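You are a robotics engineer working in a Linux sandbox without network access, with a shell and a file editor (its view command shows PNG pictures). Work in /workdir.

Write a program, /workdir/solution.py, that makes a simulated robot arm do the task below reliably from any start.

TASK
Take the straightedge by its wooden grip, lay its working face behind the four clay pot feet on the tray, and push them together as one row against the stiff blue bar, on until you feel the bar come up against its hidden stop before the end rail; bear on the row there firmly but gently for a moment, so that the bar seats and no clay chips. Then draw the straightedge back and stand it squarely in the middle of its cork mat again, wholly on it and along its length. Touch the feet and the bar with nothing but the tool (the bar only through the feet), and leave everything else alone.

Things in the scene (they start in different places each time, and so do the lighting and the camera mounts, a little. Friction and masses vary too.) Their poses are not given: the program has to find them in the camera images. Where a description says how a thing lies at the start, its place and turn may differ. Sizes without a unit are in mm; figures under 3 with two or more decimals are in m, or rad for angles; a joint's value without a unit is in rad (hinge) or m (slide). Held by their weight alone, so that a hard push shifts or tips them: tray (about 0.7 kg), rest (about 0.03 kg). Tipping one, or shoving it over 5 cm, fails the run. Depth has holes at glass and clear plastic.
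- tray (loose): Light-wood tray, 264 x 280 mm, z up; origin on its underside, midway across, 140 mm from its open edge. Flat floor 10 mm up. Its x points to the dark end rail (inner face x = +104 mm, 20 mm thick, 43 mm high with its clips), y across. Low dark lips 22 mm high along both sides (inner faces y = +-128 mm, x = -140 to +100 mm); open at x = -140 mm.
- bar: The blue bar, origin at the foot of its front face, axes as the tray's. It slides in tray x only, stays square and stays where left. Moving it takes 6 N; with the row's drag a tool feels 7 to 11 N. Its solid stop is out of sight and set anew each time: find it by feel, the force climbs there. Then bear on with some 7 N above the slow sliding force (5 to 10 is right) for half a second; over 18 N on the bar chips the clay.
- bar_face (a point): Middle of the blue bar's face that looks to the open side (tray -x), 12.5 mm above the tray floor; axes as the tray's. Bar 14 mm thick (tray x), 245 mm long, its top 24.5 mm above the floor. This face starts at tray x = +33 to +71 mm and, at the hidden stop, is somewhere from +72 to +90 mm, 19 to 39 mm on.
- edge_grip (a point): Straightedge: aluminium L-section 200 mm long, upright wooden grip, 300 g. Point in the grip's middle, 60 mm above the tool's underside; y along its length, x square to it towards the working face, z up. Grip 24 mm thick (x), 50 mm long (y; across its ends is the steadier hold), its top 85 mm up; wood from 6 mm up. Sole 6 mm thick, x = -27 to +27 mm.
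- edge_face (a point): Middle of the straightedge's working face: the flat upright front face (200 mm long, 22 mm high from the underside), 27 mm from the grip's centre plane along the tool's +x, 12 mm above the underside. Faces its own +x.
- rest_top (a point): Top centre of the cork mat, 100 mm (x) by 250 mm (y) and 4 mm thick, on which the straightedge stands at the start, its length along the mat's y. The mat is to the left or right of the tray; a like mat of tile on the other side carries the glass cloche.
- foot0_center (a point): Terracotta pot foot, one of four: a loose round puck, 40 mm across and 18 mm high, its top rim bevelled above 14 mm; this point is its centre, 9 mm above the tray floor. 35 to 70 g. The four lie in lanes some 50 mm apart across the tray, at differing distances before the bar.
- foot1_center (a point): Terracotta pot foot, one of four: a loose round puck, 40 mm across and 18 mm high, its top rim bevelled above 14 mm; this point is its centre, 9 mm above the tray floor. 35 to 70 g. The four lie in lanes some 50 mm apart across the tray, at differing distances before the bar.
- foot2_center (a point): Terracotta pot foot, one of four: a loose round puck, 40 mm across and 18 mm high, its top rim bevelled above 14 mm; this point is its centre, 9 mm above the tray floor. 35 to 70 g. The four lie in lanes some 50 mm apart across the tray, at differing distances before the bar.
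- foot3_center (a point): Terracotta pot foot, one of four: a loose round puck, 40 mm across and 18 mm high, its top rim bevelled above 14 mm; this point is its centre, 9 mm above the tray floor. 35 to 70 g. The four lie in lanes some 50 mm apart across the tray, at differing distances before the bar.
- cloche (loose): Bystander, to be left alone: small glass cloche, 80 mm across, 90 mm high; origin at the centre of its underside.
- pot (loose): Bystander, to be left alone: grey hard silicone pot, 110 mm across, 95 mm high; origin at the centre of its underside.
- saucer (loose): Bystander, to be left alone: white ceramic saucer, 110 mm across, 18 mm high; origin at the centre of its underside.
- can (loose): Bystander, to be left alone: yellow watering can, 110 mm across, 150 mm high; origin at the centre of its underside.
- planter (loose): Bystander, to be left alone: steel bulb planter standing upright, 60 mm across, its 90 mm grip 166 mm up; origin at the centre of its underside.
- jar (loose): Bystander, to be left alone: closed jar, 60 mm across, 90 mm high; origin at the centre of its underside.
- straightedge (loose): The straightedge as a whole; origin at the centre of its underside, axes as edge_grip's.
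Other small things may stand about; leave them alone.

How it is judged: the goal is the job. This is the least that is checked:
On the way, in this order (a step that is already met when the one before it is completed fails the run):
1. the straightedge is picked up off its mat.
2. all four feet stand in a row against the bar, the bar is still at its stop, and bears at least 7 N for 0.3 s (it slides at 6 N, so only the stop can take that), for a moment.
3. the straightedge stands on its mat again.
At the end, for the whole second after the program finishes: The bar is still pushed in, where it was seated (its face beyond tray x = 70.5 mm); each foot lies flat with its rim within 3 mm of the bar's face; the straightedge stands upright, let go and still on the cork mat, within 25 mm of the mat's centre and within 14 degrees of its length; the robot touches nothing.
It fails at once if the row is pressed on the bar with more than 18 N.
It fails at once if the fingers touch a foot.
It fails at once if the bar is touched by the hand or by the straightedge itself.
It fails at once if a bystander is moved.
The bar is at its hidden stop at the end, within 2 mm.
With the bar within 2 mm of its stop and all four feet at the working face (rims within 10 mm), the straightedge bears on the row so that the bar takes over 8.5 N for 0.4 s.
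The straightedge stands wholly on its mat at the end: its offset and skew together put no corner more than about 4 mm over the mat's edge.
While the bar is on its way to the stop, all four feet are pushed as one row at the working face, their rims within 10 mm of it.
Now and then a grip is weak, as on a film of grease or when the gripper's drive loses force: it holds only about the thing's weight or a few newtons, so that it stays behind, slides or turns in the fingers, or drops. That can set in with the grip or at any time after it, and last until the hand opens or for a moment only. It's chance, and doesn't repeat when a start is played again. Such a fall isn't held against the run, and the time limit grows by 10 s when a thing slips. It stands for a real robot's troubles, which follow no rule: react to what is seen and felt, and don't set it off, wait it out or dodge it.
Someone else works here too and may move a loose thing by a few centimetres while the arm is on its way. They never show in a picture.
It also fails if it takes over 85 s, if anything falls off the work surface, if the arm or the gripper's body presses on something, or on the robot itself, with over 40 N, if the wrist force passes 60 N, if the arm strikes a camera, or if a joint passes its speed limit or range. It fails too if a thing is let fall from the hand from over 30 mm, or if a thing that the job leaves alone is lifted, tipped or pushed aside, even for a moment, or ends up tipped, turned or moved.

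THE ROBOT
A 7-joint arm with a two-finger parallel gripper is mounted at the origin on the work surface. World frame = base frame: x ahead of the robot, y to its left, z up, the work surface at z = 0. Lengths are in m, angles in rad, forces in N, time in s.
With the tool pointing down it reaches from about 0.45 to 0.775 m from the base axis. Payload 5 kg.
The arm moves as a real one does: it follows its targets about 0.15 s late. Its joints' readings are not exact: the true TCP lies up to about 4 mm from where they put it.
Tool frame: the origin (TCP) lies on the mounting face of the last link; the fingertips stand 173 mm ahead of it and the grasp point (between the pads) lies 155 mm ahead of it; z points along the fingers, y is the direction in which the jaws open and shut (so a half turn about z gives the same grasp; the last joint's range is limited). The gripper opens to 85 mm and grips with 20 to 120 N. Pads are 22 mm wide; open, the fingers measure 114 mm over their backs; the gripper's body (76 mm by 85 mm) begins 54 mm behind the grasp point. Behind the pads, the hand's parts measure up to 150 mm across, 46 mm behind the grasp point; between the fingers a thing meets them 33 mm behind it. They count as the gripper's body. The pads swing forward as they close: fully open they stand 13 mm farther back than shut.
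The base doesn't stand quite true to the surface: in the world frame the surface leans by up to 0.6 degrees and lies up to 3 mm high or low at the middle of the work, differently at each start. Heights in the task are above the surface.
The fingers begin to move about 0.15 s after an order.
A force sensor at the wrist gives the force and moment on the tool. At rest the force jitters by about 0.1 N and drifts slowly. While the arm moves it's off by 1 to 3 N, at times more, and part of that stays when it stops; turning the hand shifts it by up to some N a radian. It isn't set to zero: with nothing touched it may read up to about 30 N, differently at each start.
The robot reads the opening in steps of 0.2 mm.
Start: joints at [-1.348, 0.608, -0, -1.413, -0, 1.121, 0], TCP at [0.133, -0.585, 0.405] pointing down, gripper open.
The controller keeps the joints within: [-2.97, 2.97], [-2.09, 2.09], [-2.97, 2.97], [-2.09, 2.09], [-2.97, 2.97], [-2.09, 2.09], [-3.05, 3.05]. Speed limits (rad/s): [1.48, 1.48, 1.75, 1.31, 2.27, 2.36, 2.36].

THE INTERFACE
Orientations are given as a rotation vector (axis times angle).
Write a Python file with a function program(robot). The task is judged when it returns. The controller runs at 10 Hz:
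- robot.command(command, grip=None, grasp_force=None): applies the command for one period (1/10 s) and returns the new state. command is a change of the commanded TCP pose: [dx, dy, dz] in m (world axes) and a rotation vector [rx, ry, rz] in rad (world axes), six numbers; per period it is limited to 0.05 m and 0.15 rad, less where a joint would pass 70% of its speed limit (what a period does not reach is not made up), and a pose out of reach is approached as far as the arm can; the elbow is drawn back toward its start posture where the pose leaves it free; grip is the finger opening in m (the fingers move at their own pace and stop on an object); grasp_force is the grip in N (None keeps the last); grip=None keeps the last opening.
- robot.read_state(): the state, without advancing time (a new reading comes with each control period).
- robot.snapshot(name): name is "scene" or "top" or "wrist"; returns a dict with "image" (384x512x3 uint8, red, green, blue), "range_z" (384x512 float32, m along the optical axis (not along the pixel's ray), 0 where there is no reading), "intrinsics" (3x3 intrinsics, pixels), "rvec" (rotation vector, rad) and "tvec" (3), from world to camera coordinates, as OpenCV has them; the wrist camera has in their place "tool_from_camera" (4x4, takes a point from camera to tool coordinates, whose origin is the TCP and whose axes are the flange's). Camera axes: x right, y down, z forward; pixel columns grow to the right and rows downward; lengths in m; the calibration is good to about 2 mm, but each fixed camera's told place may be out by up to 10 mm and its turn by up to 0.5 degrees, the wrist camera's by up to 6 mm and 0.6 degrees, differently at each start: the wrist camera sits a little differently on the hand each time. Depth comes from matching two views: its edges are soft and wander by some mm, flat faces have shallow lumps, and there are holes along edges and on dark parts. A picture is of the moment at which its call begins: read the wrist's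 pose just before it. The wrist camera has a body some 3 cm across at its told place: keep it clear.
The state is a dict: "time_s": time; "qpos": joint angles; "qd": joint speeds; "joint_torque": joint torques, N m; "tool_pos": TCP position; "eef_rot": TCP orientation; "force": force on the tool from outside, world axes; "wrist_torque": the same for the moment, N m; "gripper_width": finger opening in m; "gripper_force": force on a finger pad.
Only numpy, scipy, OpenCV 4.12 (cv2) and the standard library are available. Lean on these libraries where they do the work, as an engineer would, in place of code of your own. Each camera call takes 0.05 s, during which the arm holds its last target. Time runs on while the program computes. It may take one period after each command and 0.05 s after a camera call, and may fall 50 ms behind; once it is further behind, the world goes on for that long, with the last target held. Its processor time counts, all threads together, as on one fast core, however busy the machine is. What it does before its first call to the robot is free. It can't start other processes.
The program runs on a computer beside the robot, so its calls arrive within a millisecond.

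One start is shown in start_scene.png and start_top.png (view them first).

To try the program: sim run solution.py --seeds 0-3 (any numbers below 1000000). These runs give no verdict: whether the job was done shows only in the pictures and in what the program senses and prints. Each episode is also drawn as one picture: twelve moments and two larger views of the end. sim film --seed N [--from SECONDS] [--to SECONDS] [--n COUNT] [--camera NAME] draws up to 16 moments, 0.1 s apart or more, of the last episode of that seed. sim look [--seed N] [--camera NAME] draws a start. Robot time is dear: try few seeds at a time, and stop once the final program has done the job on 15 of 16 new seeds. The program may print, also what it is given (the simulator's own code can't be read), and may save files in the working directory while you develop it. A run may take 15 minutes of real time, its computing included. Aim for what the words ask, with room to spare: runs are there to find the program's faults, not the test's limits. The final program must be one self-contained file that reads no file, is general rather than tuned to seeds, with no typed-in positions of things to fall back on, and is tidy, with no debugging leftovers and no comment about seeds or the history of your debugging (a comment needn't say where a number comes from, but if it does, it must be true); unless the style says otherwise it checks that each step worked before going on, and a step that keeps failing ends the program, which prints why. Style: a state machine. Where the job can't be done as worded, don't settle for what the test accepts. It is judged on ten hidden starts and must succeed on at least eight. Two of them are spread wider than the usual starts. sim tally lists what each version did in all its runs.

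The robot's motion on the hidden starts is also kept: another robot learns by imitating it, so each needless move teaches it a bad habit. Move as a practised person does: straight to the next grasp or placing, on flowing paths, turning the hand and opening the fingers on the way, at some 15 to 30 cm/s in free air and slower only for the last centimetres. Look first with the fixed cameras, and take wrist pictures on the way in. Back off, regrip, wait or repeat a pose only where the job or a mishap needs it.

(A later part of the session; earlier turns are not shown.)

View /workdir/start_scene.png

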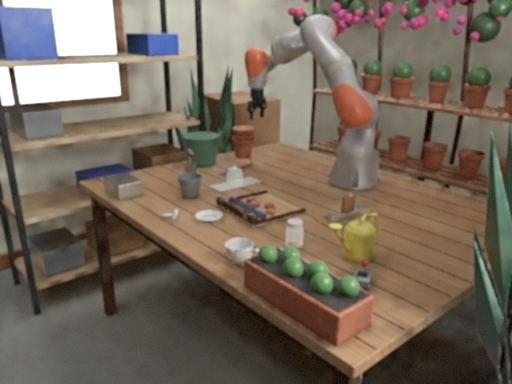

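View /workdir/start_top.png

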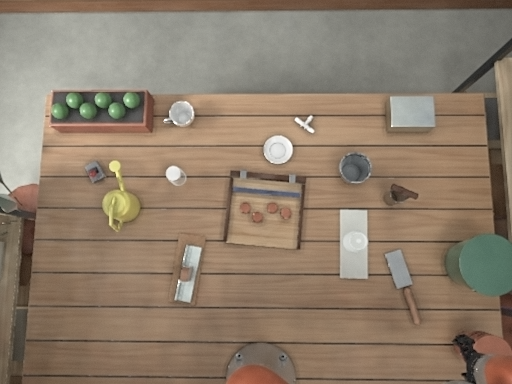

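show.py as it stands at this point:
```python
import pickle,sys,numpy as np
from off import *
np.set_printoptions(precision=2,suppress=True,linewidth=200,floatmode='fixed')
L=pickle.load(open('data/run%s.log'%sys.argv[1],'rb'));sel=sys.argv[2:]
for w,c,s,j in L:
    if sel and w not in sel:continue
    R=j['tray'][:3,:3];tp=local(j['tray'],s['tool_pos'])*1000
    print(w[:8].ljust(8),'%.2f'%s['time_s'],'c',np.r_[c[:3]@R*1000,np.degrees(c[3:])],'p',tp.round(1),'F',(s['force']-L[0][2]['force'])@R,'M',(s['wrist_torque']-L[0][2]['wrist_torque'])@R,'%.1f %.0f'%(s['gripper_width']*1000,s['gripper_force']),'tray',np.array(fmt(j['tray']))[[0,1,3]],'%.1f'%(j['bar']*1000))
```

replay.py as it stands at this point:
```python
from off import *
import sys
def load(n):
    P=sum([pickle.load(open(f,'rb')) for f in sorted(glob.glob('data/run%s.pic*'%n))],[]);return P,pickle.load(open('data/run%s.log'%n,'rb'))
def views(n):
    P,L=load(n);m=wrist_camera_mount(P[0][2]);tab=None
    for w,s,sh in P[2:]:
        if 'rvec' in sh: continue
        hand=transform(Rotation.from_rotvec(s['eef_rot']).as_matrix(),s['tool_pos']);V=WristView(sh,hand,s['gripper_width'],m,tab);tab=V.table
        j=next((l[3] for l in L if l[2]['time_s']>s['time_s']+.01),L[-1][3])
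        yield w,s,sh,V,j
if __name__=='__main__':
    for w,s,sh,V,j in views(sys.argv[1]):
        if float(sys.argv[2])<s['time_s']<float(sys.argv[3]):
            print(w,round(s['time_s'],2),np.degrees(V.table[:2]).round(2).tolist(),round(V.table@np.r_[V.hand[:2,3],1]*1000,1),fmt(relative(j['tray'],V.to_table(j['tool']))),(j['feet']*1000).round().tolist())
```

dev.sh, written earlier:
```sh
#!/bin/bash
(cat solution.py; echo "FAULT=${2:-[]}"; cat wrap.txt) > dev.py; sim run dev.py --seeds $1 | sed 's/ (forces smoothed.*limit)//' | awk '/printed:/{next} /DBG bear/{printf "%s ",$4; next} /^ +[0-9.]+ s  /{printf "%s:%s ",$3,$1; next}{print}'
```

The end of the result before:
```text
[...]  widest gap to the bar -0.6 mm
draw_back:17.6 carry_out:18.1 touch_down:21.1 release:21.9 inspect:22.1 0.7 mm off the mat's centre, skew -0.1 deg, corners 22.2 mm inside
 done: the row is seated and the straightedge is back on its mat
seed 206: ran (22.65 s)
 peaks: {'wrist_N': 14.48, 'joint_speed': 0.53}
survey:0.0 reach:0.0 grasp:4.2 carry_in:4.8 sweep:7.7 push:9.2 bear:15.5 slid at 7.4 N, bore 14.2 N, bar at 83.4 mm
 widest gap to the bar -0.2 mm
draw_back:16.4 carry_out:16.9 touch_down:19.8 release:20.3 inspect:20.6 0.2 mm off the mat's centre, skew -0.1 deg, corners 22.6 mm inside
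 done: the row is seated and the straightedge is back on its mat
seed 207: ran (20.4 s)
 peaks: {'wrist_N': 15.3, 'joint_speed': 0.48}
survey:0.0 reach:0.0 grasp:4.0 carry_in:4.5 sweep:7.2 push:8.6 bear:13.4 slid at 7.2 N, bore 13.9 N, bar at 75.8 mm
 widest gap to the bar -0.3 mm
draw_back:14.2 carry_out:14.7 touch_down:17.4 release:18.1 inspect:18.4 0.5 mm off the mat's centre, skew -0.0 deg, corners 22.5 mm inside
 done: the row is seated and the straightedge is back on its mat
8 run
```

```bash
cd /workdir; cp $(ls -t pics/*_201.png | head -1) v.png; ./dev.sh 201-201 | tee o.txt | tail -8; n=$(grep -o 'run[0-9]\+' o.txt | tr -d run); python3 show.py $n sweep push bear | cut -c1-180
```

View /workdir/v.png

```text
seed 201: ran (23.85 s)
  peaks: {'wrist_N': 13.34, 'joint_speed': 0.29}
survey:0.0 reach:0.0 grasp:6.2 carry_in:6.8 sweep:9.9 push:11.2     stopped: felt no stop where the bar should have met it
    data/run18425167 t=22.6
seed 201 drawn, picture: /workdir/pics/film_53_201.png
1 run
sweep    10.05 c [ 5.89 -0.25 -2.02 -0.00  0.02  0.07] p [-86.50  -0.80 228.90] F [-0.68 -0.54 -3.92] M [ 0.07  0.01 -0.11] 48.9 114 tray [495.36 -22.89   2.55] 42.0
sweep    10.15 c [ 7.00 -0.10  0.00 -0.00  0.01 -0.01] p [-83.00  -1.40 225.40] F [-0.41 -0.34 -4.08] M [ 0.07  0.02 -0.10] 48.9 114 tray [495.36 -22.89   2.55] 42.0
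sweep    10.25 c [ 7.00 -0.08  0.00 -0.00  0.00 -0.01] p [-77.20  -1.70 224.00] F [-0.76 -0.06 -3.40] M [ 0.11 -0.02 -0.09] 48.9 114 tray [495.36 -22.89   2.55] 42.0
sweep    10.40 c [ 7.00 -0.03  0.33 -0.03 -0.01 -0.02] p [-68.90  -2.00 223.50] F [-0.86 -0.31 -3.24] M [ 0.08  0.05 -0.09] 48.9 114 tray [495.35 -22.64   2.58] 42.0
sweep    10.50 c [ 7.00 -0.00  0.00 -0.01 -0.01 -0.02] p [-63.20  -2.10 223.60] F [-1.51 -0.49 -3.87] M [ 0.08  0.14 -0.10] 48.9 114 tray [495.35 -22.64   2.58] 42.0
sweep    10.60 c [ 7.00  0.03  0.00 -0.01 -0.00 -0.02] p [-56.60  -2.10 223.70] F [-0.45 -0.26 -3.59] M [ 0.09  0.02 -0.09] 48.9 114 tray [495.35 -22.64   2.58] 42.0
sweep    10.75 c [ 7.00  0.00  0.08 -0.00 -0.01 -0.04] p [-48.00  -2.50 223.70] F [-0.44  0.20 -3.05] M [ 0.10  0.10 -0.09] 48.9 114 tray [495.34 -22.36   2.39] 41.0
sweep    10.85 c [ 7.00  0.03  0.00 -0.00 -0.00 -0.04] p [-42.20  -2.50 223.70] F [-0.79 -0.47 -3.27] M [ 0.09  0.07 -0.11] 48.9 114 tray [495.34 -22.36   2.39] 41.0
sweep    10.95 c [ 7.00  0.06  0.00 -0.00 -0.00 -0.04] p [-35.60  -2.50 223.80] F [-0.88 -0.18 -3.32] M [ 0.08  0.06 -0.08] 48.9 114 tray [495.34 -22.36   2.39] 41.0
sweep    11.10 c [ 6.99 -0.34 -0.03  0.00  0.06 -0.01] p [-27.00  -2.60 223.80] F [-1.04 -0.44 -3.34] M [ 0.09  0.10 -0.11] 48.9 114 tray [495.33 -22.18   2.45] 41.3
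sweep    11.20 c [ 6.99 -0.33  0.00  0.00  0.03 -0.01] p [-21.40  -2.80 223.70] F [-9.36  0.00 -1.80] M [ 0.02  2.11 -0.34] 48.9 114 tray [495.33 -22.18   2.45] 41.3
push     11.30 c [ 1.20 -0.00  0.01  0.00 -0.00 -0.03] p [-15.80  -3.10 223.50] F [-8.39 -0.36 -1.63] M [ 0.13  2.04 -0.23] 48.9 114 tray [495.33 -22.18   2.45] 41.3
push     11.45 c [ 1.20 -0.00  0.01 -0.00  0.00 -0.02] p [-11.50  -3.20 223.60] F [-7.49  0.40 -1.83] M [ 0.19  1.78 -0.17] 48.9 114 tray [495.33 -22.18   2.45] 41.3
push     11.55 c [ 1.20 -0.00  0.01  0.00 -0.00 -0.01] p [-10.20  -3.20 223.60] F [-7.59  0.23 -2.13] M [ 0.20  1.75 -0.15] 48.9 114 tray [495.33 -22.18   2.45] 41.3
push     11.65 c [ 1.20 -0.00  0.01  0.00  0.00 -0.01] p [ -8.90  -3.20 223.60] F [-7.50  0.04 -2.08] M [ 0.20  1.75 -0.13] 48.9 114 tray [495.33 -22.18   2.45] 41.3
push     11.75 c [ 1.20 -0.00  0.01 -0.00  0.00 -0.00] p [ -7.70  -3.20 223.60] F [-7.26  0.08 -2.27] M [ 0.21  1.76 -0.11] 48.9 114 tray [495.33 -22.18   2.45] 41.3
push     11.90 c [ 1.20 -0.00  0.01  0.00 -0.00 -0.00] p [ -6.20  -3.20 223.60] F [-7.15  0.38 -1.97] M [ 0.21  1.70 -0.09] 48.9 114 tray [495.33 -22.18   2.45] 41.3
push     12.00 c [ 1.20 -0.00  0.01  0.00 -0.00  0.00] p [ -5.20  -3.20 223.60] F [-7.46  0.37 -2.37] M [ 0.21  1.76 -0.09] 48.9 114 tray [495.33 -22.18   2.45] 41.3
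push     12.10 c [ 1.20 -0.00  0.01  0.00  0.00  0.00] p [ -4.10  -3.20 223.60] F [-7.30  0.42 -2.22] M [ 0.23  1.77 -0.08] 48.9 114 tray [495.33 -22.18   2.45] 41.3
push     12.20 c [ 1.20 -0.00  0.01  0.00 -0.00  0.00] p [ -2.90  -3.20 223.60] F [-7.31  0.40 -2.20] M [ 0.25  1.77 -0.09] 48.9 114 tray [495.33 -22.18   2.45] 41.3
push     12.35 c [ 1.20 -0.00  0.01 -0.00  0.00  0.00] p [ -1.40  -3.20 223.60] F [-7.21  0.48 -2.19] M [ 0.26  1.73 -0.09] 48.9 114 tray [495.33 -22.18   2.45] 41.3
push     12.45 c [ 1.20 -0.00  0.01  0.00 -0.00  0.00] p [ -0.40  -3.20 223.60] F [-7.28  0.47 -2.15] M [ 0.24  1.75 -0.09] 48.9 114 tray [495.33 -22.18   2.45] 41.3
push     12.55 c [ 1.20 -0.00  0.01 -0.00  0.00  0.00] p [  0.70  -3.20 223.70] F [-7.54  0.19 -2.02] M [ 0.24  1.79 -0.10] 48.9 114 tray [495.33 -22.18   2.45] 41.3
push     12.65 c [ 1.20 -0.00  0.01  0.00 -0.00 -0.00] p [  1.90  -3.20 223.70] F [-7.62  0.57 -1.93] M [ 0.25  1.79 -0.09] 48.9 114 tray [495.33 -22.18   2.45] 41.3
push     12.80 c [ 1.20 -0.00  0.01  0.00  0.00  0.00] p [  3.40  -3.20 223.70] F [-7.50  0.25 -2.38] M [ 0.25  1.75 -0.09] 48.9 114 tray [495.33 -22.18   2.45] 41.3
push     12.90 c [ 1.20 -0.00  0.01 -0.00  0.00  0.00] p [  4.40  -3.20 223.70] F [-7.30  0.32 -1.97] M [ 0.25  1.77 -0.09] 48.9 114 tray [495.33 -22.18   2.45] 41.3
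push     13.00 c [ 1.20 -0.00  0.01  0.00  0.00  0.00] p [  5.50  -3.20 223.70] F [-7.43  0.10 -1.88] M [ 0.26  1.78 -0.10] 48.9 114 tray [495.33 -22.18   2.45] 41.3
push     13.10 c [ 1.20 -0.00  0.01 -0.00  0.00  0.00] p [  6.70  -3.20 223.70] F [-7.23  0.14 -2.20] M [ 0.25  1.80 -0.10] 48.9 114 tray [495.33 -22.18   2.45] 41.3
push     13.25 c [ 1.20 -0.00  0.01  0.00 -0.00 -0.00] p [  8.20  -3.20 223.70] F [-7.41  0.34 -2.18] M [ 0.25  1.75 -0.10] 48.9 114 tray [495.33 -22.18   2.45] 41.3
push     13.35 c [ 1.20 -0.00  0.01  0.00 -0.00 -0.00] p [  9.20  -3.20 223.70] F [-7.26  0.38 -2.23] M [ 0.25  1.78 -0.10] 48.9 114 tray [495.33 -22.18   2.45] 41.3
push     13.45 c [ 1.20 -0.00  0.01 -0.00  0.00 -0.00] p [ 10.30  -3.20 223.70] F [-7.53  0.29 -1.93] M [ 0.25  1.80 -0.08] 48.9 114 tray [495.33 -22.18   2.45] 41.3
push     13.55 c [ 1.20 -0.00  0.01  0.00 -0.00  0.00] p [ 11.50  -3.20 223.70] F [-7.75  0.68 -1.90] M [ 0.26  1.79 -0.08] 48.9 114 tray [495.33 -22.18   2.45] 41.3
push     13.70 c [ 1.20 -0.00  0.01  0.00 -0.00  0.00] p [ 13.00  -3.20 223.80] F [-7.67  0.18 -2.32] M [ 0.27  1.76 -0.10] 48.9 114 tray [495.33 -22.18   2.45] 41.3
push     13.80 c [ 1.20 -0.00  0.01 -0.00  0.00  0.00] p [ 13.80  -3.20 223.70] F [-12.95   0.33  -0.43] M [ 0.21  3.07 -0.11] 48.9 114 tray [495.33 -22.18   2.45] 41.3
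push     13.90 c [ 1.20 -0.00  0.01  0.00 -0.00 -0.00] p [ 14.80  -3.20 223.60] F [-11.93   0.09  -1.81] M [ 0.24  2.83 -0.04] 48.9 114 tray [495.33 -22.18   2.45] 41.3
push     14.00 c [ 1.20 -0.00  0.01 -0.00  0.00  0.01] p [ 16.00  -3.20 223.70] F [-12.10   0.28  -1.42] M [ 0.24  2.84 -0.04] 48.9 114 tray [495.33 -22.18   2.45] 41.3
push     14.15 c [ 1.20 -0.00  0.01 -0.00 -0.00  0.01] p [ 17.50  -3.20 223.70] F [-11.93   0.37  -1.41] M [ 0.24  2.86 -0.05] 48.9 114 tray [495.33 -22.18   2.45] 41.3
push     14.25 c [ 1.20 -0.00  0.01  0.00 -0.00  0.01] p [ 18.50  -3.20 223.70] F [-12.27   0.17  -1.36] M [ 0.21  2.89 -0.04] 48.9 114 tray [495.33 -22.18   2.45] 41.3
push     14.35 c [ 1.20 -0.00  0.01 -0.00  0.00  0.01] p [ 19.70  -3.20 223.70] F [-11.75  -0.09  -1.26] M [ 0.20  2.86 -0.03] 48.9 114 tray [495.33 -22.18   2.45] 41.3
push     14.45 c [ 1.20 -0.00  0.01 -0.00  0.00  0.01] p [ 20.80  -3.20 223.70] F [-11.91   0.10  -1.38] M [ 0.21  2.86 -0.07] 48.9 114 tray [495.33 -22.18   2.45] 41.3
push     14.60 c [ 1.20 -0.00  0.01  0.00 -0.00  0.00] p [ 22.30  -3.20 223.70] F [-12.26  -0.01  -1.56] M [ 0.19  2.88 -0.05] 48.9 114 tray [495.33 -22.18   2.45] 41.3
push     14.70 c [ 1.20 -0.00  0.01 -0.00 -0.00  0.01] p [ 23.30  -3.20 223.70] F [-12.23   0.33  -1.27] M [ 0.16  2.89 -0.05] 48.9 114 tray [495.33 -22.18   2.45] 41.3
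push     14.80 c [ 1.20 -0.00  0.01 -0.00  0.00  0.01] p [ 24.50  -3.20 223.70] F [-12.14   0.24  -1.24] M [ 0.15  2.85 -0.06] 48.9 114 tray [495.33 -22.18   2.45] 41.3
push     14.90 c [ 0.50 -0.00  0.00  0.00 -0.00  0.00] p [ 25.60  -3.20 223.70] F [-11.87   0.28  -1.82] M [ 0.17  2.75 -0.06] 48.9 114 tray [495.33 -22.18   2.45] 41.3
push     15.05 c [ 0.50 -0.00  0.00 -0.00 -0.00  0.00] p [ 26.50  -3.20 223.70] F [-11.96   0.24  -1.20] M [ 0.16  2.85 -0.04] 48.9 114 tray [495.33 -22.18   2.45] 41.3
push     15.15 c [ 0.50 -0.00  0.00  0.00  0.00  0.01] p [ 27.00  -3.20 223.70] F [-12.28   0.12  -1.25] M [ 0.15  2.87 -0.03] 48.9 114 tray [495.33 -22.18   2.45] 41.3
push     15.25 c [ 0.50 -0.00  0.00 -0.00 -0.00  0.01] p [ 27.50  -3.20 223.70] F [-11.91  -0.15  -1.43] M [ 0.16  2.85 -0.06] 48.9 114 tray [495.33 -22.18   2.45] 41.3
push     15.35 c [ 0.50 -0.00  0.00  0.00 -0.00  0.00] p [ 28.00  -3.20 223.70] F [-11.74   0.03  -1.03] M [ 0.15  2.86 -0.07] 48.9 114 tray [495.33 -22.18   2.45] 41.3
push     15.50 c [ 0.50 -0.00  0.00  0.00 -0.00  0.00] p [ 28.60  -3.20 223.80] F [-12.10   0.05  -1.49] M [ 0.17  2.85 -0.06] 48.9 114 tray [495.33 -22.18   2.45] 41.3
push     15.60 c [ 0.50 -0.00  0.00  0.00  0.00  0.00] p [ 29.00  -3.20 223.80] F [-11.98  -0.00  -1.17] M [ 0.14  2.86 -0.05] 48.9 114 tray [495.33 -22.18   2.45] 41.3
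push     15.70 c [ 0.50 -0.00  0.00 -0.00 -0.00  0.00] p [ 29.50  -3.20 223.80] F [-12.04  -0.02  -1.53] M [ 0.15  2.85 -0.09] 48.9 114 tray [495.33 -22.18   2.45] 41.3
push     15.80 c [ 0.50 -0.00  0.00  0.00  0.00  0.00] p [ 30.00  -3.20 223.80] F [-11.85  -0.03  -1.50] M [ 0.13  2.85 -0.05] 48.9 114 tray [495.33 -22.18   2.45] 41.3
push     15.95 c [ 0.50 -0.00  0.00 -0.00  0.00  0.01] p [ 30.60  -3.20 223.80] F [-11.96   0.29  -1.46] M [ 0.15  2.86 -0.06] 48.9 114 tray [495.33 -22.18   2.45] 41.3
push     16.05 c [ 0.50 -0.00  0.00  0.00 -0.00  0.00] p [ 31.00  -3.20 223.80] F [-12.38   0.08  -1.28] M [ 0.15  2.89 -0.07] 48.9 114 tray [495.33 -22.18   2.45] 41.3
push     16.15 c [ 0.50 -0.00  0.00  0.00  0.00  0.00] p [ 31.50  -3.20 223.80] F [-12.25  -0.05  -1.22] M [ 0.12  2.87 -0.06] 48.9 114 tray [495.33 -22.18   2.45] 41.3
push     16.25 c [ 0.50 -0.00  0.00  0.00 -0.00  0.00] p [ 32.00  -3.20 223.80] F [-12.18  -0.34  -1.22] M [ 0.13  2.87 -0.08] 48.9 114 tray [495.33 -22.18   2.45] 41.3
push     16.40 c [ 0.50 -0.00  0.00 -0.00 -0.00  0.00] p [ 32.60  -3.20 223.80] F [-11.90  -0.16  -1.42] M [ 0.12  2.86 -0.06] 48.9 114 tray [495.33 -22.18   2.45] 41.3
push     16.50 c [ 0.50 -0.00  0.00 -0.00  0.00  0.00] p [ 33.00  -3.20 223.80] F [-11.91  -0.19  -1.16] M [ 0.11  2.87 -0.06] 48.9 114 tray [495.33 -22.18   2.45] 41.3
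push     16.60 c [ 0.50 -0.00  0.00  0.00  0.00  0.00] p [ 33.50  -3.20 223.80] F [-12.08  -0.02  -1.27] M [ 0.10  2.86 -0.05] 48.9 114 tray [495.33 -22.18   2.45] 41.3
push     16.70 c [ 0.50 -0.00  0.00 -0.00 -0.00  0.01] p [ 34.00  -3.20 223.80] F [-11.83   0.06  -1.31] M [ 0.12  2.87 -0.06] 48.9 114 tray [495.33 -22.18   2.45] 41.3
push     16.85 c [ 0.50 -0.00  0.00  0.00 -0.00  0.00] p [ 34.60  -3.20 223.80] F [-11.96  -0.23  -1.47] M [ 0.13  2.87 -0.08] 48.9 114 tray [495.33 -22.18   2.45] 41.3
push     16.95 c [ 0.50 -0.00  0.00 -0.00  0.00  0.00] p [ 35.00  -3.30 223.80] F [-12.01  -0.37  -1.42] M [ 0.11  2.87 -0.07] 48.9 114 tray [495.33 -22.18   2.45] 41.3
push     17.05 c [ 0.50 -0.00  0.00 -0.00 -0.00  0.00] p [ 35.50  -3.20 223.80] F [-12.14  -0.10  -1.49] M [ 0.10  2.87 -0.05] 48.9 114 tray [495.33 -22.18   2.45] 41.3
push     17.15 c [ 0.50 -0.00  0.00 -0.00  0.00  0.01] p [ 36.00  -3.30 223.80] F [-11.98  -0.20  -1.49] M [ 0.13  2.86 -0.04] 48.9 114 tray [495.33 -22.18   2.45] 41.3
push     17.30 c [ 0.50 -0.00  0.00  0.00  0.00  0.01] p [ 36.60  -3.30 223.80] F [-11.90  -0.03  -1.32] M [ 0.13  2.88 -0.05] 48.9 114 tray [495.33 -22.18   2.45] 41.3
push     17.40 c [ 0.50 -0.00  0.00 -0.00 -0.00  0.00] p [ 37.00  -3.20 223.80] F [-12.17  -0.02  -1.18] M [ 0.10  2.87 -0.06] 48.9 114 tray [495.33 -22.18   2.45] 41.3
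push     17.50 c [ 0.50 -0.00  0.00  0.00 -0.00  0.00] p [ 37.50  -3.30 223.80] F [-12.23  -0.30  -1.45] M [ 0.12  2.86 -0.07] 48.9 114 tray [495.33 -22.18   2.45] 41.3
push     17.60 c [ 0.50 -0.00  0.00 -0.00 -0.00  0.00] p [ 38.00  -3.30 223.80] F [-12.04  -0.28  -1.42] M [ 0.11  2.85 -0.07] 48.9 114 tray [495.33 -22.18   2.45] 41.3
push     17.75 c [ 0.50 -0.00  0.00 -0.00  0.00  0.00] p [ 38.60  -3.30 223.80] F [-12.01  -0.15  -1.63] M [ 0.14  2.88 -0.07] 48.9 114 tray [495.33 -22.18   2.45] 41.3
push     17.85 c [ 0.50 -0.00  0.00  0.00 -0.00  0.00] p [ 39.00  -3.30 223.80] F [-11.77  -0.32  -1.24] M [ 0.12  2.87 -0.05] 48.9 114 tray [495.33 -22.18   2.45] 41.3
push     17.95 c [ 0.50 -0.00  0.00  0.00 -0.00  0.01] p [ 39.50  -3.20 223.80] F [-12.03  -0.42  -1.19] M [ 0.11  2.85 -0.06] 48.9 114 tray [495.33 -22.18   2.45] 41.3
push     18.05 c [ 0.50 -0.00  0.00 -0.00  0.00  0.00] p [ 40.00  -3.30 223.80] F [-12.30  -0.15  -1.13] M [ 0.12  2.85 -0.07] 48.9 114 tray [495.33 -22.18   2.45] 41.3
push     18.20 c [ 0.50 -0.00  0.00  0.00 -0.00  0.00] p [ 40.60  -3.30 223.90] F [-12.40  -0.30  -1.51] M [ 0.10  2.88 -0.06] 48.9 114 tray [495.33 -22.18   2.45] 41.3
push     18.30 c [ 0.50 -0.00  0.00 -0.00  0.00  0.00] p [ 41.00  -3.30 223.80] F [-12.08  -0.33  -1.22] M [ 0.11  2.90 -0.06] 48.9 114 tray [495.33 -22.18   2.45] 41.3
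push     18.40 c [ 0.50 -0.00  0.00  0.00 -0.00  0.00] p [ 41.50  -3.30 223.90] F [-11.97  -0.37  -1.17] M [ 0.12  2.86 -0.05] 48.9 114 tray [495.33 -22.18   2.45] 41.3
push     18.50 c [ 0.50 -0.00  0.00  0.00 -0.00  0.01] p [ 42.00  -3.30 223.90] F [-12.05  -0.49  -1.31] M [ 0.10  2.85 -0.08] 48.9 114 tray [495.33 -22.18   2.45] 41.3
push     18.65 c [ 0.50 -0.00  0.00  0.00 -0.00  0.00] p [ 42.60  -3.30 223.90] F [-12.20  -0.21  -1.13] M [ 0.12  2.87 -0.06] 48.9 114 tray [495.33 -22.18   2.45] 41.3
push     18.75 c [ 0.50 -0.00  0.00 -0.00  0.00  0.00] p [ 43.00  -3.30 223.90] F [-12.22  -0.13  -1.29] M [ 0.11  2.86 -0.06] 48.9 114 tray [495.33 -22.18   2.45] 41.3
push     18.85 c [ 0.50 -0.00  0.00  0.00 -0.00  0.00] p [ 43.50  -3.30 223.90] F [-12.27  -0.07  -1.46] M [ 0.13  2.87 -0.07] 48.9 114 tray [495.33 -22.18   2.45] 41.3
push     18.95 c [ 0.50 -0.00  0.00  0.00  0.00  0.00] p [ 44.00  -3.30 223.90] F [-12.06  -0.13  -1.47] M [ 0.09  2.86 -0.08] 48.9 114 tray [495.33 -22.18   2.45] 41.3
push     19.10 c [ 0.50 -0.00  0.00  0.00 -0.00  0.00] p [ 44.60  -3.30 223.90] F [-11.99  -0.31  -1.35] M [ 0.10  2.84 -0.06] 48.9 114 tray [495.33 -22.18   2.45] 41.3
push     19.20 c [ 0.50 -0.00  0.00  0.00 -0.00  0.00] p [ 45.00  -3.30 223.90] F [-12.30  -0.40  -1.28] M [ 0.12  2.87 -0.07] 48.9 114 tray [495.33 -22.18   2.45] 41.3
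push     19.30 c [ 0.50 -0.00  0.00 -0.00  0.00  0.00] p [ 45.50  -3.30 223.90] F [-11.93  -0.22  -1.33] M [ 0.10  2.85 -0.06] 48.9 114 tray [495.33 -22.18   2.45] 41.3
push     19.40 c [ 0.50 -0.00  0.00  0.00  0.00  0.00] p [ 46.00  -3.30 223.90] F [-12.26  -0.34  -1.19] M [ 0.12  2.87 -0.05] 48.9 114 tray [495.33 -22.18   2.45] 41.3
push     19.55 c [ 0.50 -0.00  0.00 -0.00  0.00  0.01] p [ 46.60  -3.30 223.90] F [-11.85  -0.10  -1.31] M [ 0.11  2.87 -0.08] 48.9 114 tray [495.33 -22.18   2.45] 41.3
push     19.65 c [ 0.50 -0.00  0.00 -0.00 -0.00  0.00] p [ 47.00  -3.30 223.90] F [-12.14  -0.46  -1.05] M [ 0.11  2.87 -0.08] 48.9 114 tray [495.33 -22.18   2.45] 41.3
push     19.75 c [ 0.50 -0.00  0.00 -0.00  0.00  0.00] p [ 47.50  -3.30 223.90] F [-11.93  -0.29  -1.19] M [ 0.11  2.88 -0.07] 48.9 114 tray [495.33 -22.18   2.45] 41.3
push     19.85 c [ 0.50 -0.00  0.00  0.00 -0.00  0.00] p [ 48.00  -3.30 223.90] F [-11.97   0.05  -1.16] M [ 0.12  2.87 -0.06] 48.9 114 tray [495.33 -22.18   2.45] 41.3
push     20.00 c [ 0.50 -0.00  0.00 -0.00  0.00  0.00] p [ 48.60  -3.30 223.90] F [-12.09  -0.48  -1.25] M [ 0.09  2.87 -0.05] 48.9 114 tray [495.33 -22.18   2.45] 41.3
push     20.10 c [ 0.50 -0.00  0.00  0.00 -0.00  0.01] p [ 49.00  -3.30 223.90] F [-12.18  -0.16  -1.51] M [ 0.10  2.89 -0.07] 48.9 114 tray [495.33 -22.18   2.45] 41.3
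push     20.20 c [ 0.50 -0.00  0.00 -0.00  0.00  0.00] p [ 49.50  -3.30 223.90] F [-12.17  -0.27  -1.47] M [ 0.09  2.87 -0.07] 48.9 114 tray [495.33 -22.18   2.45] 41.3
push     20.30 c [ 0.50 -0.00  0.00  0.00  0.00  0.00] p [ 50.00  -3.30 223.90] F [-12.01  -0.32  -1.10] M [ 0.11  2.85 -0.07] 48.9 114 tray [495.33 -22.18   2.45] 41.3
push     20.45 c [ 0.50 -0.00  0.00 -0.00  0.00  0.00] p [ 50.60  -3.30 223.90] F [-12.00  -0.21  -1.09] M [ 0.10  2.88 -0.06] 48.9 114 tray [495.33 -22.18   2.45] 41.3
push     20.55 c [ 0.50 -0.00  0.00  0.00  0.00  0.00] p [ 51.00  -3.30 223.90] F [-11.99  -0.09  -1.09] M [ 0.12  2.89 -0.04] 48.9 114 tray [495.33 -22.18   2.45] 41.3
push     20.65 c [ 0.50 -0.00  0.00 -0.00 -0.00  0.01] p [ 51.50  -3.30 223.90] F [-12.14  -0.21  -1.29] M [ 0.12  2.87 -0.08] 48.9 114 tray [495.33 -22.18   2.45] 41.3
push     20.75 c [ 0.50 -0.00  0.00 -0.00 -0.00  0.00] p [ 52.00  -3.30 223.90] F [-11.92  -0.22  -1.13] M [ 0.12  2.87 -0.08] 48.9 114 tray [495.33 -22.18   2.45] 41.3
push     20.90 c [ 0.50 -0.00  0.00 -0.00  0.00  0.00] p [ 52.60  -3.30 223.90] F [-11.77  -0.17  -1.40] M [ 0.09  2.87 -0.06] 48.9 114 tray [495.33 -22.18   2.45] 41.3
push     21.00 c [ 0.50 -0.00  0.00  0.00  0.00  0.00] p [ 53.00  -3.30 223.90] F [-12.38  -0.32  -1.29] M [ 0.12  2.89 -0.07] 48.9 114 tray [495.33 -22.18   2.45] 41.3
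push     21.10 c [ 0.50 -0.00  0.00 -0.00  0.00  0.00] p [ 53.50  -3.30 223.90] F [-12.08  -0.58  -1.61] M [ 0.10  2.87 -0.06] 48.9 114 tray [495.33 -22.18   2.45] 41.3
push     21.20 c [ 0.50 -0.00  0.00  0.00 -0.00  0.00] p [ 54.00  -3.30 224.00] F [-12.15  -0.32  -1.35] M [ 0.11  2.85 -0.06] 48.9 114 tray [495.33 -22.18   2.45] 41.3
push     21.35 c [ 0.50 -0.00  0.00 -0.00  0.00  0.00] p [ 54.60  -3.30 224.00] F [-12.10  -0.44  -1.22] M [ 0.11  2.87 -0.08] 48.9 114 tray [495.33 -22.18   2.45] 41.3
push     21.45 c [ 0.50 -0.00  0.00 -0.00  0.00  0.00] p [ 55.00  -3.30 224.00] F [-11.93  -0.43  -1.40] M [ 0.10  2.88 -0.06] 48.9 114 tray [495.33 -22.18   2.45] 41.3
push     21.55 c [ 0.50 -0.00  0.00  0.00 -0.00  0.00] p [ 55.50  -3.30 224.00] F [-12.12  -0.22  -1.16] M [ 0.11  2.87 -0.05] 48.9 114 tray [495.33 -22.18   2.45] 41.3
push     21.65 c [ 0.50 -0.00  0.00 -0.00  0.00  0.01] p [ 56.00  -3.30 224.00] F [-12.10  -0.30  -1.32] M [ 0.12  2.86 -0.06] 48.9 114 tray [495.33 -22.18   2.45] 41.3
push     21.80 c [ 0.50 -0.00  0.00 -0.00 -0.00  0.00] p [ 56.60  -3.30 224.00] F [-11.78  -0.39  -1.37] M [ 0.09  2.86 -0.07] 48.9 114 tray [495.33 -22.18   2.45] 41.3
push     21.90 c [ 0.50 -0.00  0.00 -0.00  0.00  0.00] p [ 57.00  -3.30 224.00] F [-11.93   0.02  -1.29] M [ 0.08  2.88 -0.07] 48.9 114 tray [495.33 -22.18   2.45] 41.3
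push     22.00 c [ 0.50 -0.00  0.00  0.00  0.00  0.00] p [ 57.50  -3.30 224.00] F [-11.90  -0.30  -1.24] M [ 0.12  2.85 -0.07] 48.9 114 tray [495.33 -22.18   2.45] 41.3
push     22.10 c [ 0.50 -0.00  0.00 -0.00 -0.00  0.00] p [ 58.00  -3.30 224.00] F [-11.91  -0.22  -1.47] M [ 0.10  2.85 -0.04] 48.9 114 tray [495.33 -22.18   2.45] 41.3
push     22.25 c [ 0.50 -0.00  0.00 -0.00 -0.00  0.01] p [ 58.60  -3.30 224.00] F [-12.24  -0.43  -1.12] M [ 0.09  2.89 -0.07] 48.9 114 tray [495.33 -22.18   2.45] 41.3
push     22.35 c [ 0.50 -0.00  0.00  0.00  0.00  0.00] p [ 59.00  -3.30 224.00] F [-12.12  -0.31  -1.12] M [ 0.09  2.88 -0.07] 48.9 114 tray [495.33 -22.18   2.45] 41.3
push     22.45 c [ 0.50 -0.00  0.00  0.00  0.00  0.00] p [ 59.50  -3.30 224.00] F [-11.92  -0.43  -1.42] M [ 0.08  2.85 -0.08] 48.9 114 tray [495.33 -22.18   2.45] 41.3
push     22.55 c [ 0.50 -0.00  0.00  0.00 -0.00  0.00] p [ 60.00  -3.30 224.00] F [-12.15  -0.26  -1.08] M [ 0.09  2.87 -0.06] 48.9 114 tray [495.33 -22.18   2.45] 41.3
```

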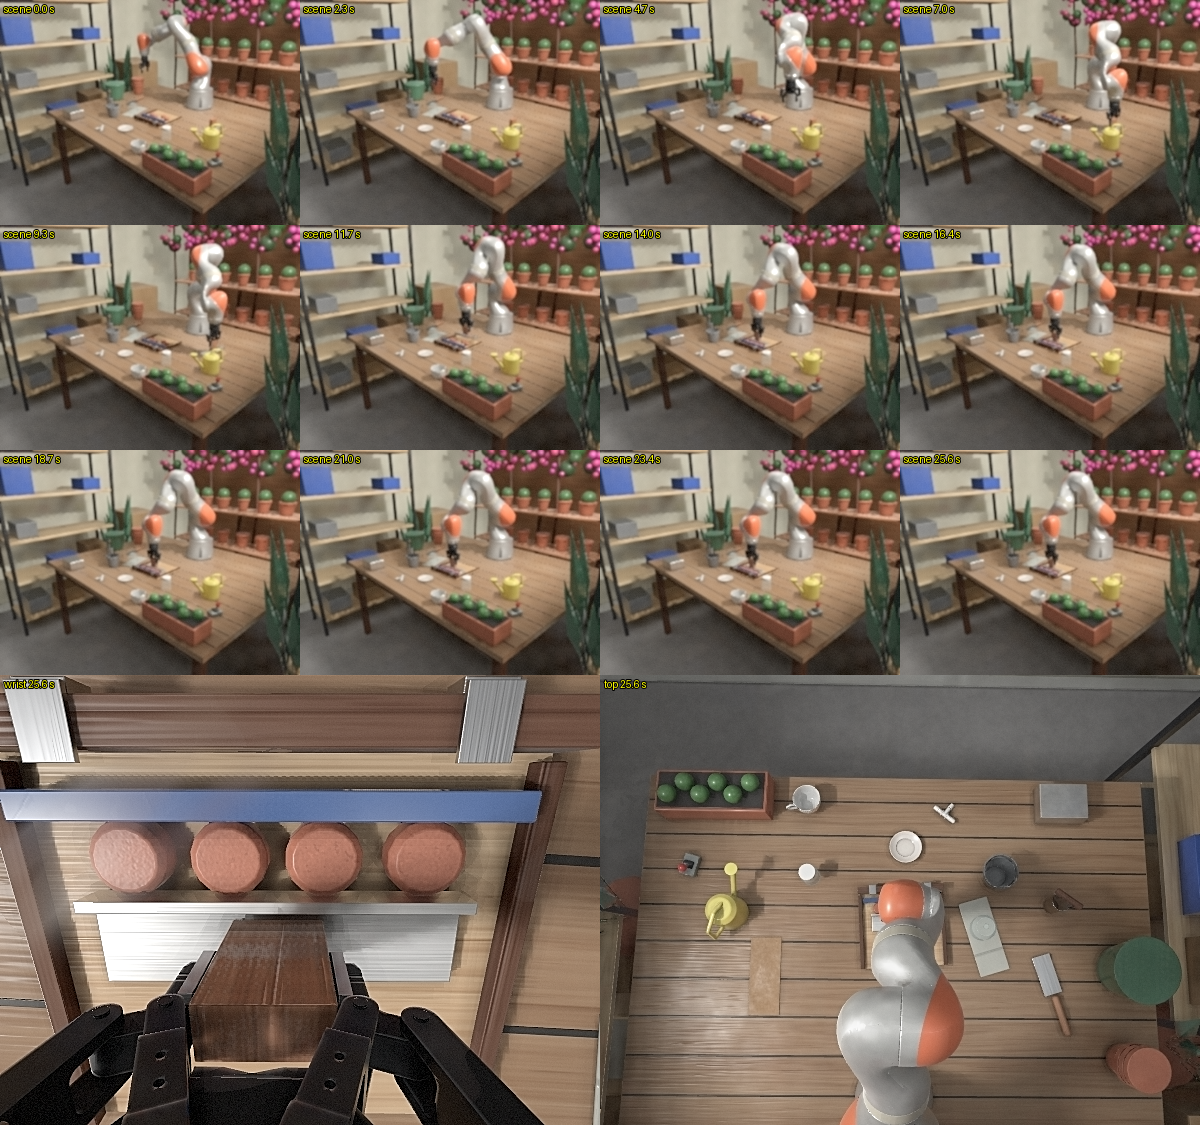

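```bash
cd /workdir; cat > chk4.py <<'E'
from replay import *
P,L=load('18425167');print('top tray',fmt(L[0][3]['tray']))
for w,c,s,j in L:
    if w in('carry_in','sweep'): print(w,round(s['time_s'],2),'r cmd %.1f act %.1f z %.1f'%(np.hypot(*j['target'][:2])*1000,np.hypot(*s['tool_pos'][:2])*1000,s['tool_pos'][2]*1000),s['qpos'].round(2).tolist(),np.array(fmt(j['tray']))[[0,1,3]],(j['feet'][:,0]*1000).round())
# lag model
from scipy.optimize import nnls
X=[];Y=[];knots=np.arange(.1,.65,.05)
for n in['16718227','16719563','16768900','17883292']:
    P,L=load(n);H=[]
    for w,c,s,j in L:
        H.append((s['time_s']-.1,c[:3]));tgt=L[0][3]['target'][:3]+sum(h[1] for h in H)
        if w in('reach','carry_in','carry_out'):
            A=np.zeros((3,len(knots)))
            for t,d in H[-8:]:
                k=int(round((s['time_s']-t-.1)/.05))
                if k<len(knots):A[:,k]+=d
            X.append(A);Y.append(tgt-s['tool_pos'])
X=np.vstack(X);Y=np.hstack(Y);g=nnls(X,Y)[0];print(g.round(3).tolist(),np.abs(X@g-Y).max()*1000,np.std(X@g-Y)*1000)
E
python3 chk4.py
```

```text
top tray [490.53, -13.98, 0.0, 2.85, 0.0, 0.0]
carry_in 6.9 r cmd 540.7 act 540.6 z 215.5 [0.7, 0.79, 0.21, -1.71, -0.24, 0.65, -0.46] [490.5 -14.    2.9] []
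carry_in 7.0 r cmd 540.7 act 540.6 z 220.4 [0.7, 0.78, 0.21, -1.71, -0.23, 0.67, -0.47] [490.5 -14.    2.9] []
carry_in 7.15 r cmd 540.7 act 540.5 z 233.4 [0.69, 0.76, 0.21, -1.71, -0.21, 0.69, -0.48] [490.5 -14.    2.9] []
carry_in 7.25 r cmd 538.7 act 539.0 z 243.1 [0.69, 0.74, 0.21, -1.71, -0.2, 0.71, -0.49] [490.5 -14.    2.9] []
carry_in 7.35 r cmd 534.6 act 535.9 z 252.0 [0.67, 0.72, 0.2, -1.72, -0.18, 0.72, -0.49] [490.5 -14.    2.9] []
carry_in 7.5 r cmd 528.7 act 529.6 z 259.5 [0.65, 0.69, 0.18, -1.74, -0.15, 0.72, -0.49] [490.5 -14.    2.9] []
carry_in 7.6 r cmd 520.7 act 523.6 z 260.9 [0.63, 0.68, 0.16, -1.76, -0.14, 0.72, -0.49] [490.5 -14.    2.9] []
carry_in 7.7 r cmd 512.6 act 516.1 z 261.4 [0.6, 0.66, 0.14, -1.78, -0.12, 0.7, -0.48] [490.5 -14.    2.9] []
carry_in 7.85 r cmd 504.3 act 506.1 z 261.6 [0.57, 0.64, 0.12, -1.81, -0.09, 0.69, -0.47] [490.5 -14.    2.9] []
carry_in 7.95 r cmd 495.9 act 499.2 z 261.8 [0.54, 0.63, 0.1, -1.83, -0.07, 0.68, -0.46] [490.5 -14.    2.9] []
carry_in 8.05 r cmd 487.4 act 491.2 z 261.9 [0.51, 0.62, 0.08, -1.86, -0.06, 0.66, -0.45] [490.5 -14.    2.9] []
carry_in 8.2 r cmd 478.7 act 480.5 z 262.0 [0.47, 0.6, 0.06, -1.89, -0.03, 0.65, -0.44] [490.5 -14.    2.9] []
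carry_in 8.3 r cmd 469.9 act 473.3 z 262.2 [0.45, 0.59, 0.04, -1.91, -0.02, 0.63, -0.43] [490.5 -14.    2.9] []
carry_in 8.4 r cmd 460.9 act 464.9 z 262.2 [0.42, 0.58, 0.02, -1.94, -0.0, 0.62, -0.42] [490.5 -14.    2.9] []
carry_in 8.55 r cmd 451.7 act 453.7 z 262.3 [0.38, 0.56, -0.0, -1.97, 0.02, 0.6, -0.4] [490.5 -14.    2.9] []
carry_in 8.65 r cmd 442.4 act 446.0 z 262.4 [0.35, 0.55, -0.02, -1.99, 0.04, 0.59, -0.39] [490.5 -14.    2.9] []
carry_in 8.75 r cmd 432.9 act 437.1 z 262.4 [0.32, 0.54, -0.04, -2.02, 0.05, 0.58, -0.38] [490.5 -14.    2.9] []
carry_in 8.9 r cmd 423.2 act 425.6 z 262.4 [0.28, 0.52, -0.06, -2.05, 0.07, 0.57, -0.36] [495.3 -22.3   2.9] [ -7. -46. -24.]
carry_in 9.0 r cmd 416.6 act 419.5 z 262.6 [0.26, 0.51, -0.08, -2.07, 0.09, 0.56, -0.35] [495.3 -22.3   2.9] [ -7. -46. -24.]
carry_in 9.1 r cmd 409.7 act 414.0 z 262.7 [0.23, 0.5, -0.1, -2.08, 0.11, 0.55, -0.34] [495.3 -22.3   2.9] [ -7. -46. -24.]
carry_in 9.25 r cmd 402.9 act 410.7 z 263.0 [0.18, 0.5, -0.13, -2.09, 0.13, 0.55, -0.33] [495.3 -22.5   2.4] [-27.  -5. -20. -46.]
carry_in 9.35 r cmd 396.7 act 409.9 z 263.3 [0.16, 0.5, -0.14, -2.09, 0.14, 0.56, -0.32] [495.3 -22.5   2.4] [-27.  -5. -20. -46.]
carry_in 9.45 r cmd 391.3 act 409.6 z 263.1 [0.14, 0.5, -0.16, -2.09, 0.15, 0.56, -0.31] [495.3 -22.5   2.4] [-27.  -5. -20. -46.]
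carry_in 9.6 r cmd 387.0 act 409.4 z 259.4 [0.12, 0.51, -0.17, -2.09, 0.17, 0.56, -0.29] [495.4 -22.8   2.2] [ -4. -27. -19. -45.]
carry_in 9.7 r cmd 384.7 act 409.5 z 253.4 [0.1, 0.53, -0.18, -2.09, 0.18, 0.54, -0.29] [495.4 -22.8   2.2] [ -4. -27. -19. -45.]
carry_in 9.8 r cmd 383.2 act 409.6 z 245.4 [0.09, 0.55, -0.18, -2.09, 0.19, 0.53, -0.29] [495.4 -22.8   2.2] [ -4. -27. -19. -45.]
carry_in 9.95 r cmd 382.7 act 409.6 z 234.6 [0.08, 0.57, -0.17, -2.09, 0.2, 0.5, -0.29] [495.4 -22.9   2.5] [ -4. -19. -25. -46.]
sweep 10.05 r cmd 381.9 act 409.9 z 228.9 [0.07, 0.59, -0.17, -2.09, 0.21, 0.49, -0.3] [495.4 -22.9   2.5] [ -4. -19. -25. -46.]
sweep 10.15 r cmd 387.7 act 413.4 z 225.4 [0.07, 0.6, -0.16, -2.08, 0.21, 0.49, -0.3] [495.4 -22.9   2.5] [ -4. -19. -25. -46.]
sweep 10.25 r cmd 394.7 act 419.2 z 224.0 [0.07, 0.61, -0.16, -2.06, 0.2, 0.49, -0.3] [495.4 -22.9   2.5] [ -4. -19. -25. -46.]
sweep 10.4 r cmd 401.7 act 427.5 z 223.5 [0.07, 0.62, -0.16, -2.04, 0.2, 0.51, -0.29] [495.4 -22.6   2.6] [ -4. -18. -27. -32.]
sweep 10.5 r cmd 408.6 act 433.2 z 223.6 [0.07, 0.63, -0.16, -2.02, 0.2, 0.52, -0.29] [495.4 -22.6   2.6] [ -4. -18. -27. -32.]
sweep 10.6 r cmd 415.6 act 439.8 z 223.7 [0.07, 0.64, -0.16, -2.01, 0.2, 0.53, -0.28] [495.4 -22.6   2.6] [ -4. -18. -27. -32.]
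sweep 10.75 r cmd 422.5 act 448.3 z 223.7 [0.07, 0.65, -0.16, -1.98, 0.19, 0.54, -0.28] [495.3 -22.4   2.4] [ -2. -12. -12. -11.]
sweep 10.85 r cmd 429.5 act 454.1 z 223.7 [0.07, 0.65, -0.16, -1.96, 0.19, 0.55, -0.27] [495.3 -22.4   2.4] [ -2. -12. -12. -11.]
sweep 10.95 r cmd 436.4 act 460.6 z 223.8 [0.06, 0.66, -0.15, -1.94, 0.18, 0.56, -0.26] [495.3 -22.4   2.4] [ -2. -12. -12. -11.]
sweep 11.1 r cmd 443.4 act 469.2 z 223.8 [0.06, 0.67, -0.15, -1.92, 0.18, 0.57, -0.25] [495.3 -22.2   2.5] [9. 9. 9. 9.]
sweep 11.2 r cmd 450.4 act 474.8 z 223.7 [0.06, 0.68, -0.14, -1.9, 0.17, 0.58, -0.24] [495.3 -22.2   2.5] [9. 9. 9. 9.]
[0.908, 0.0, 0.398, 0.218, 0.12, 0.063, 0.048, 0.025, 0.0, 0.003, 0.0] 0.4972260177882309 0.159268955788076
```

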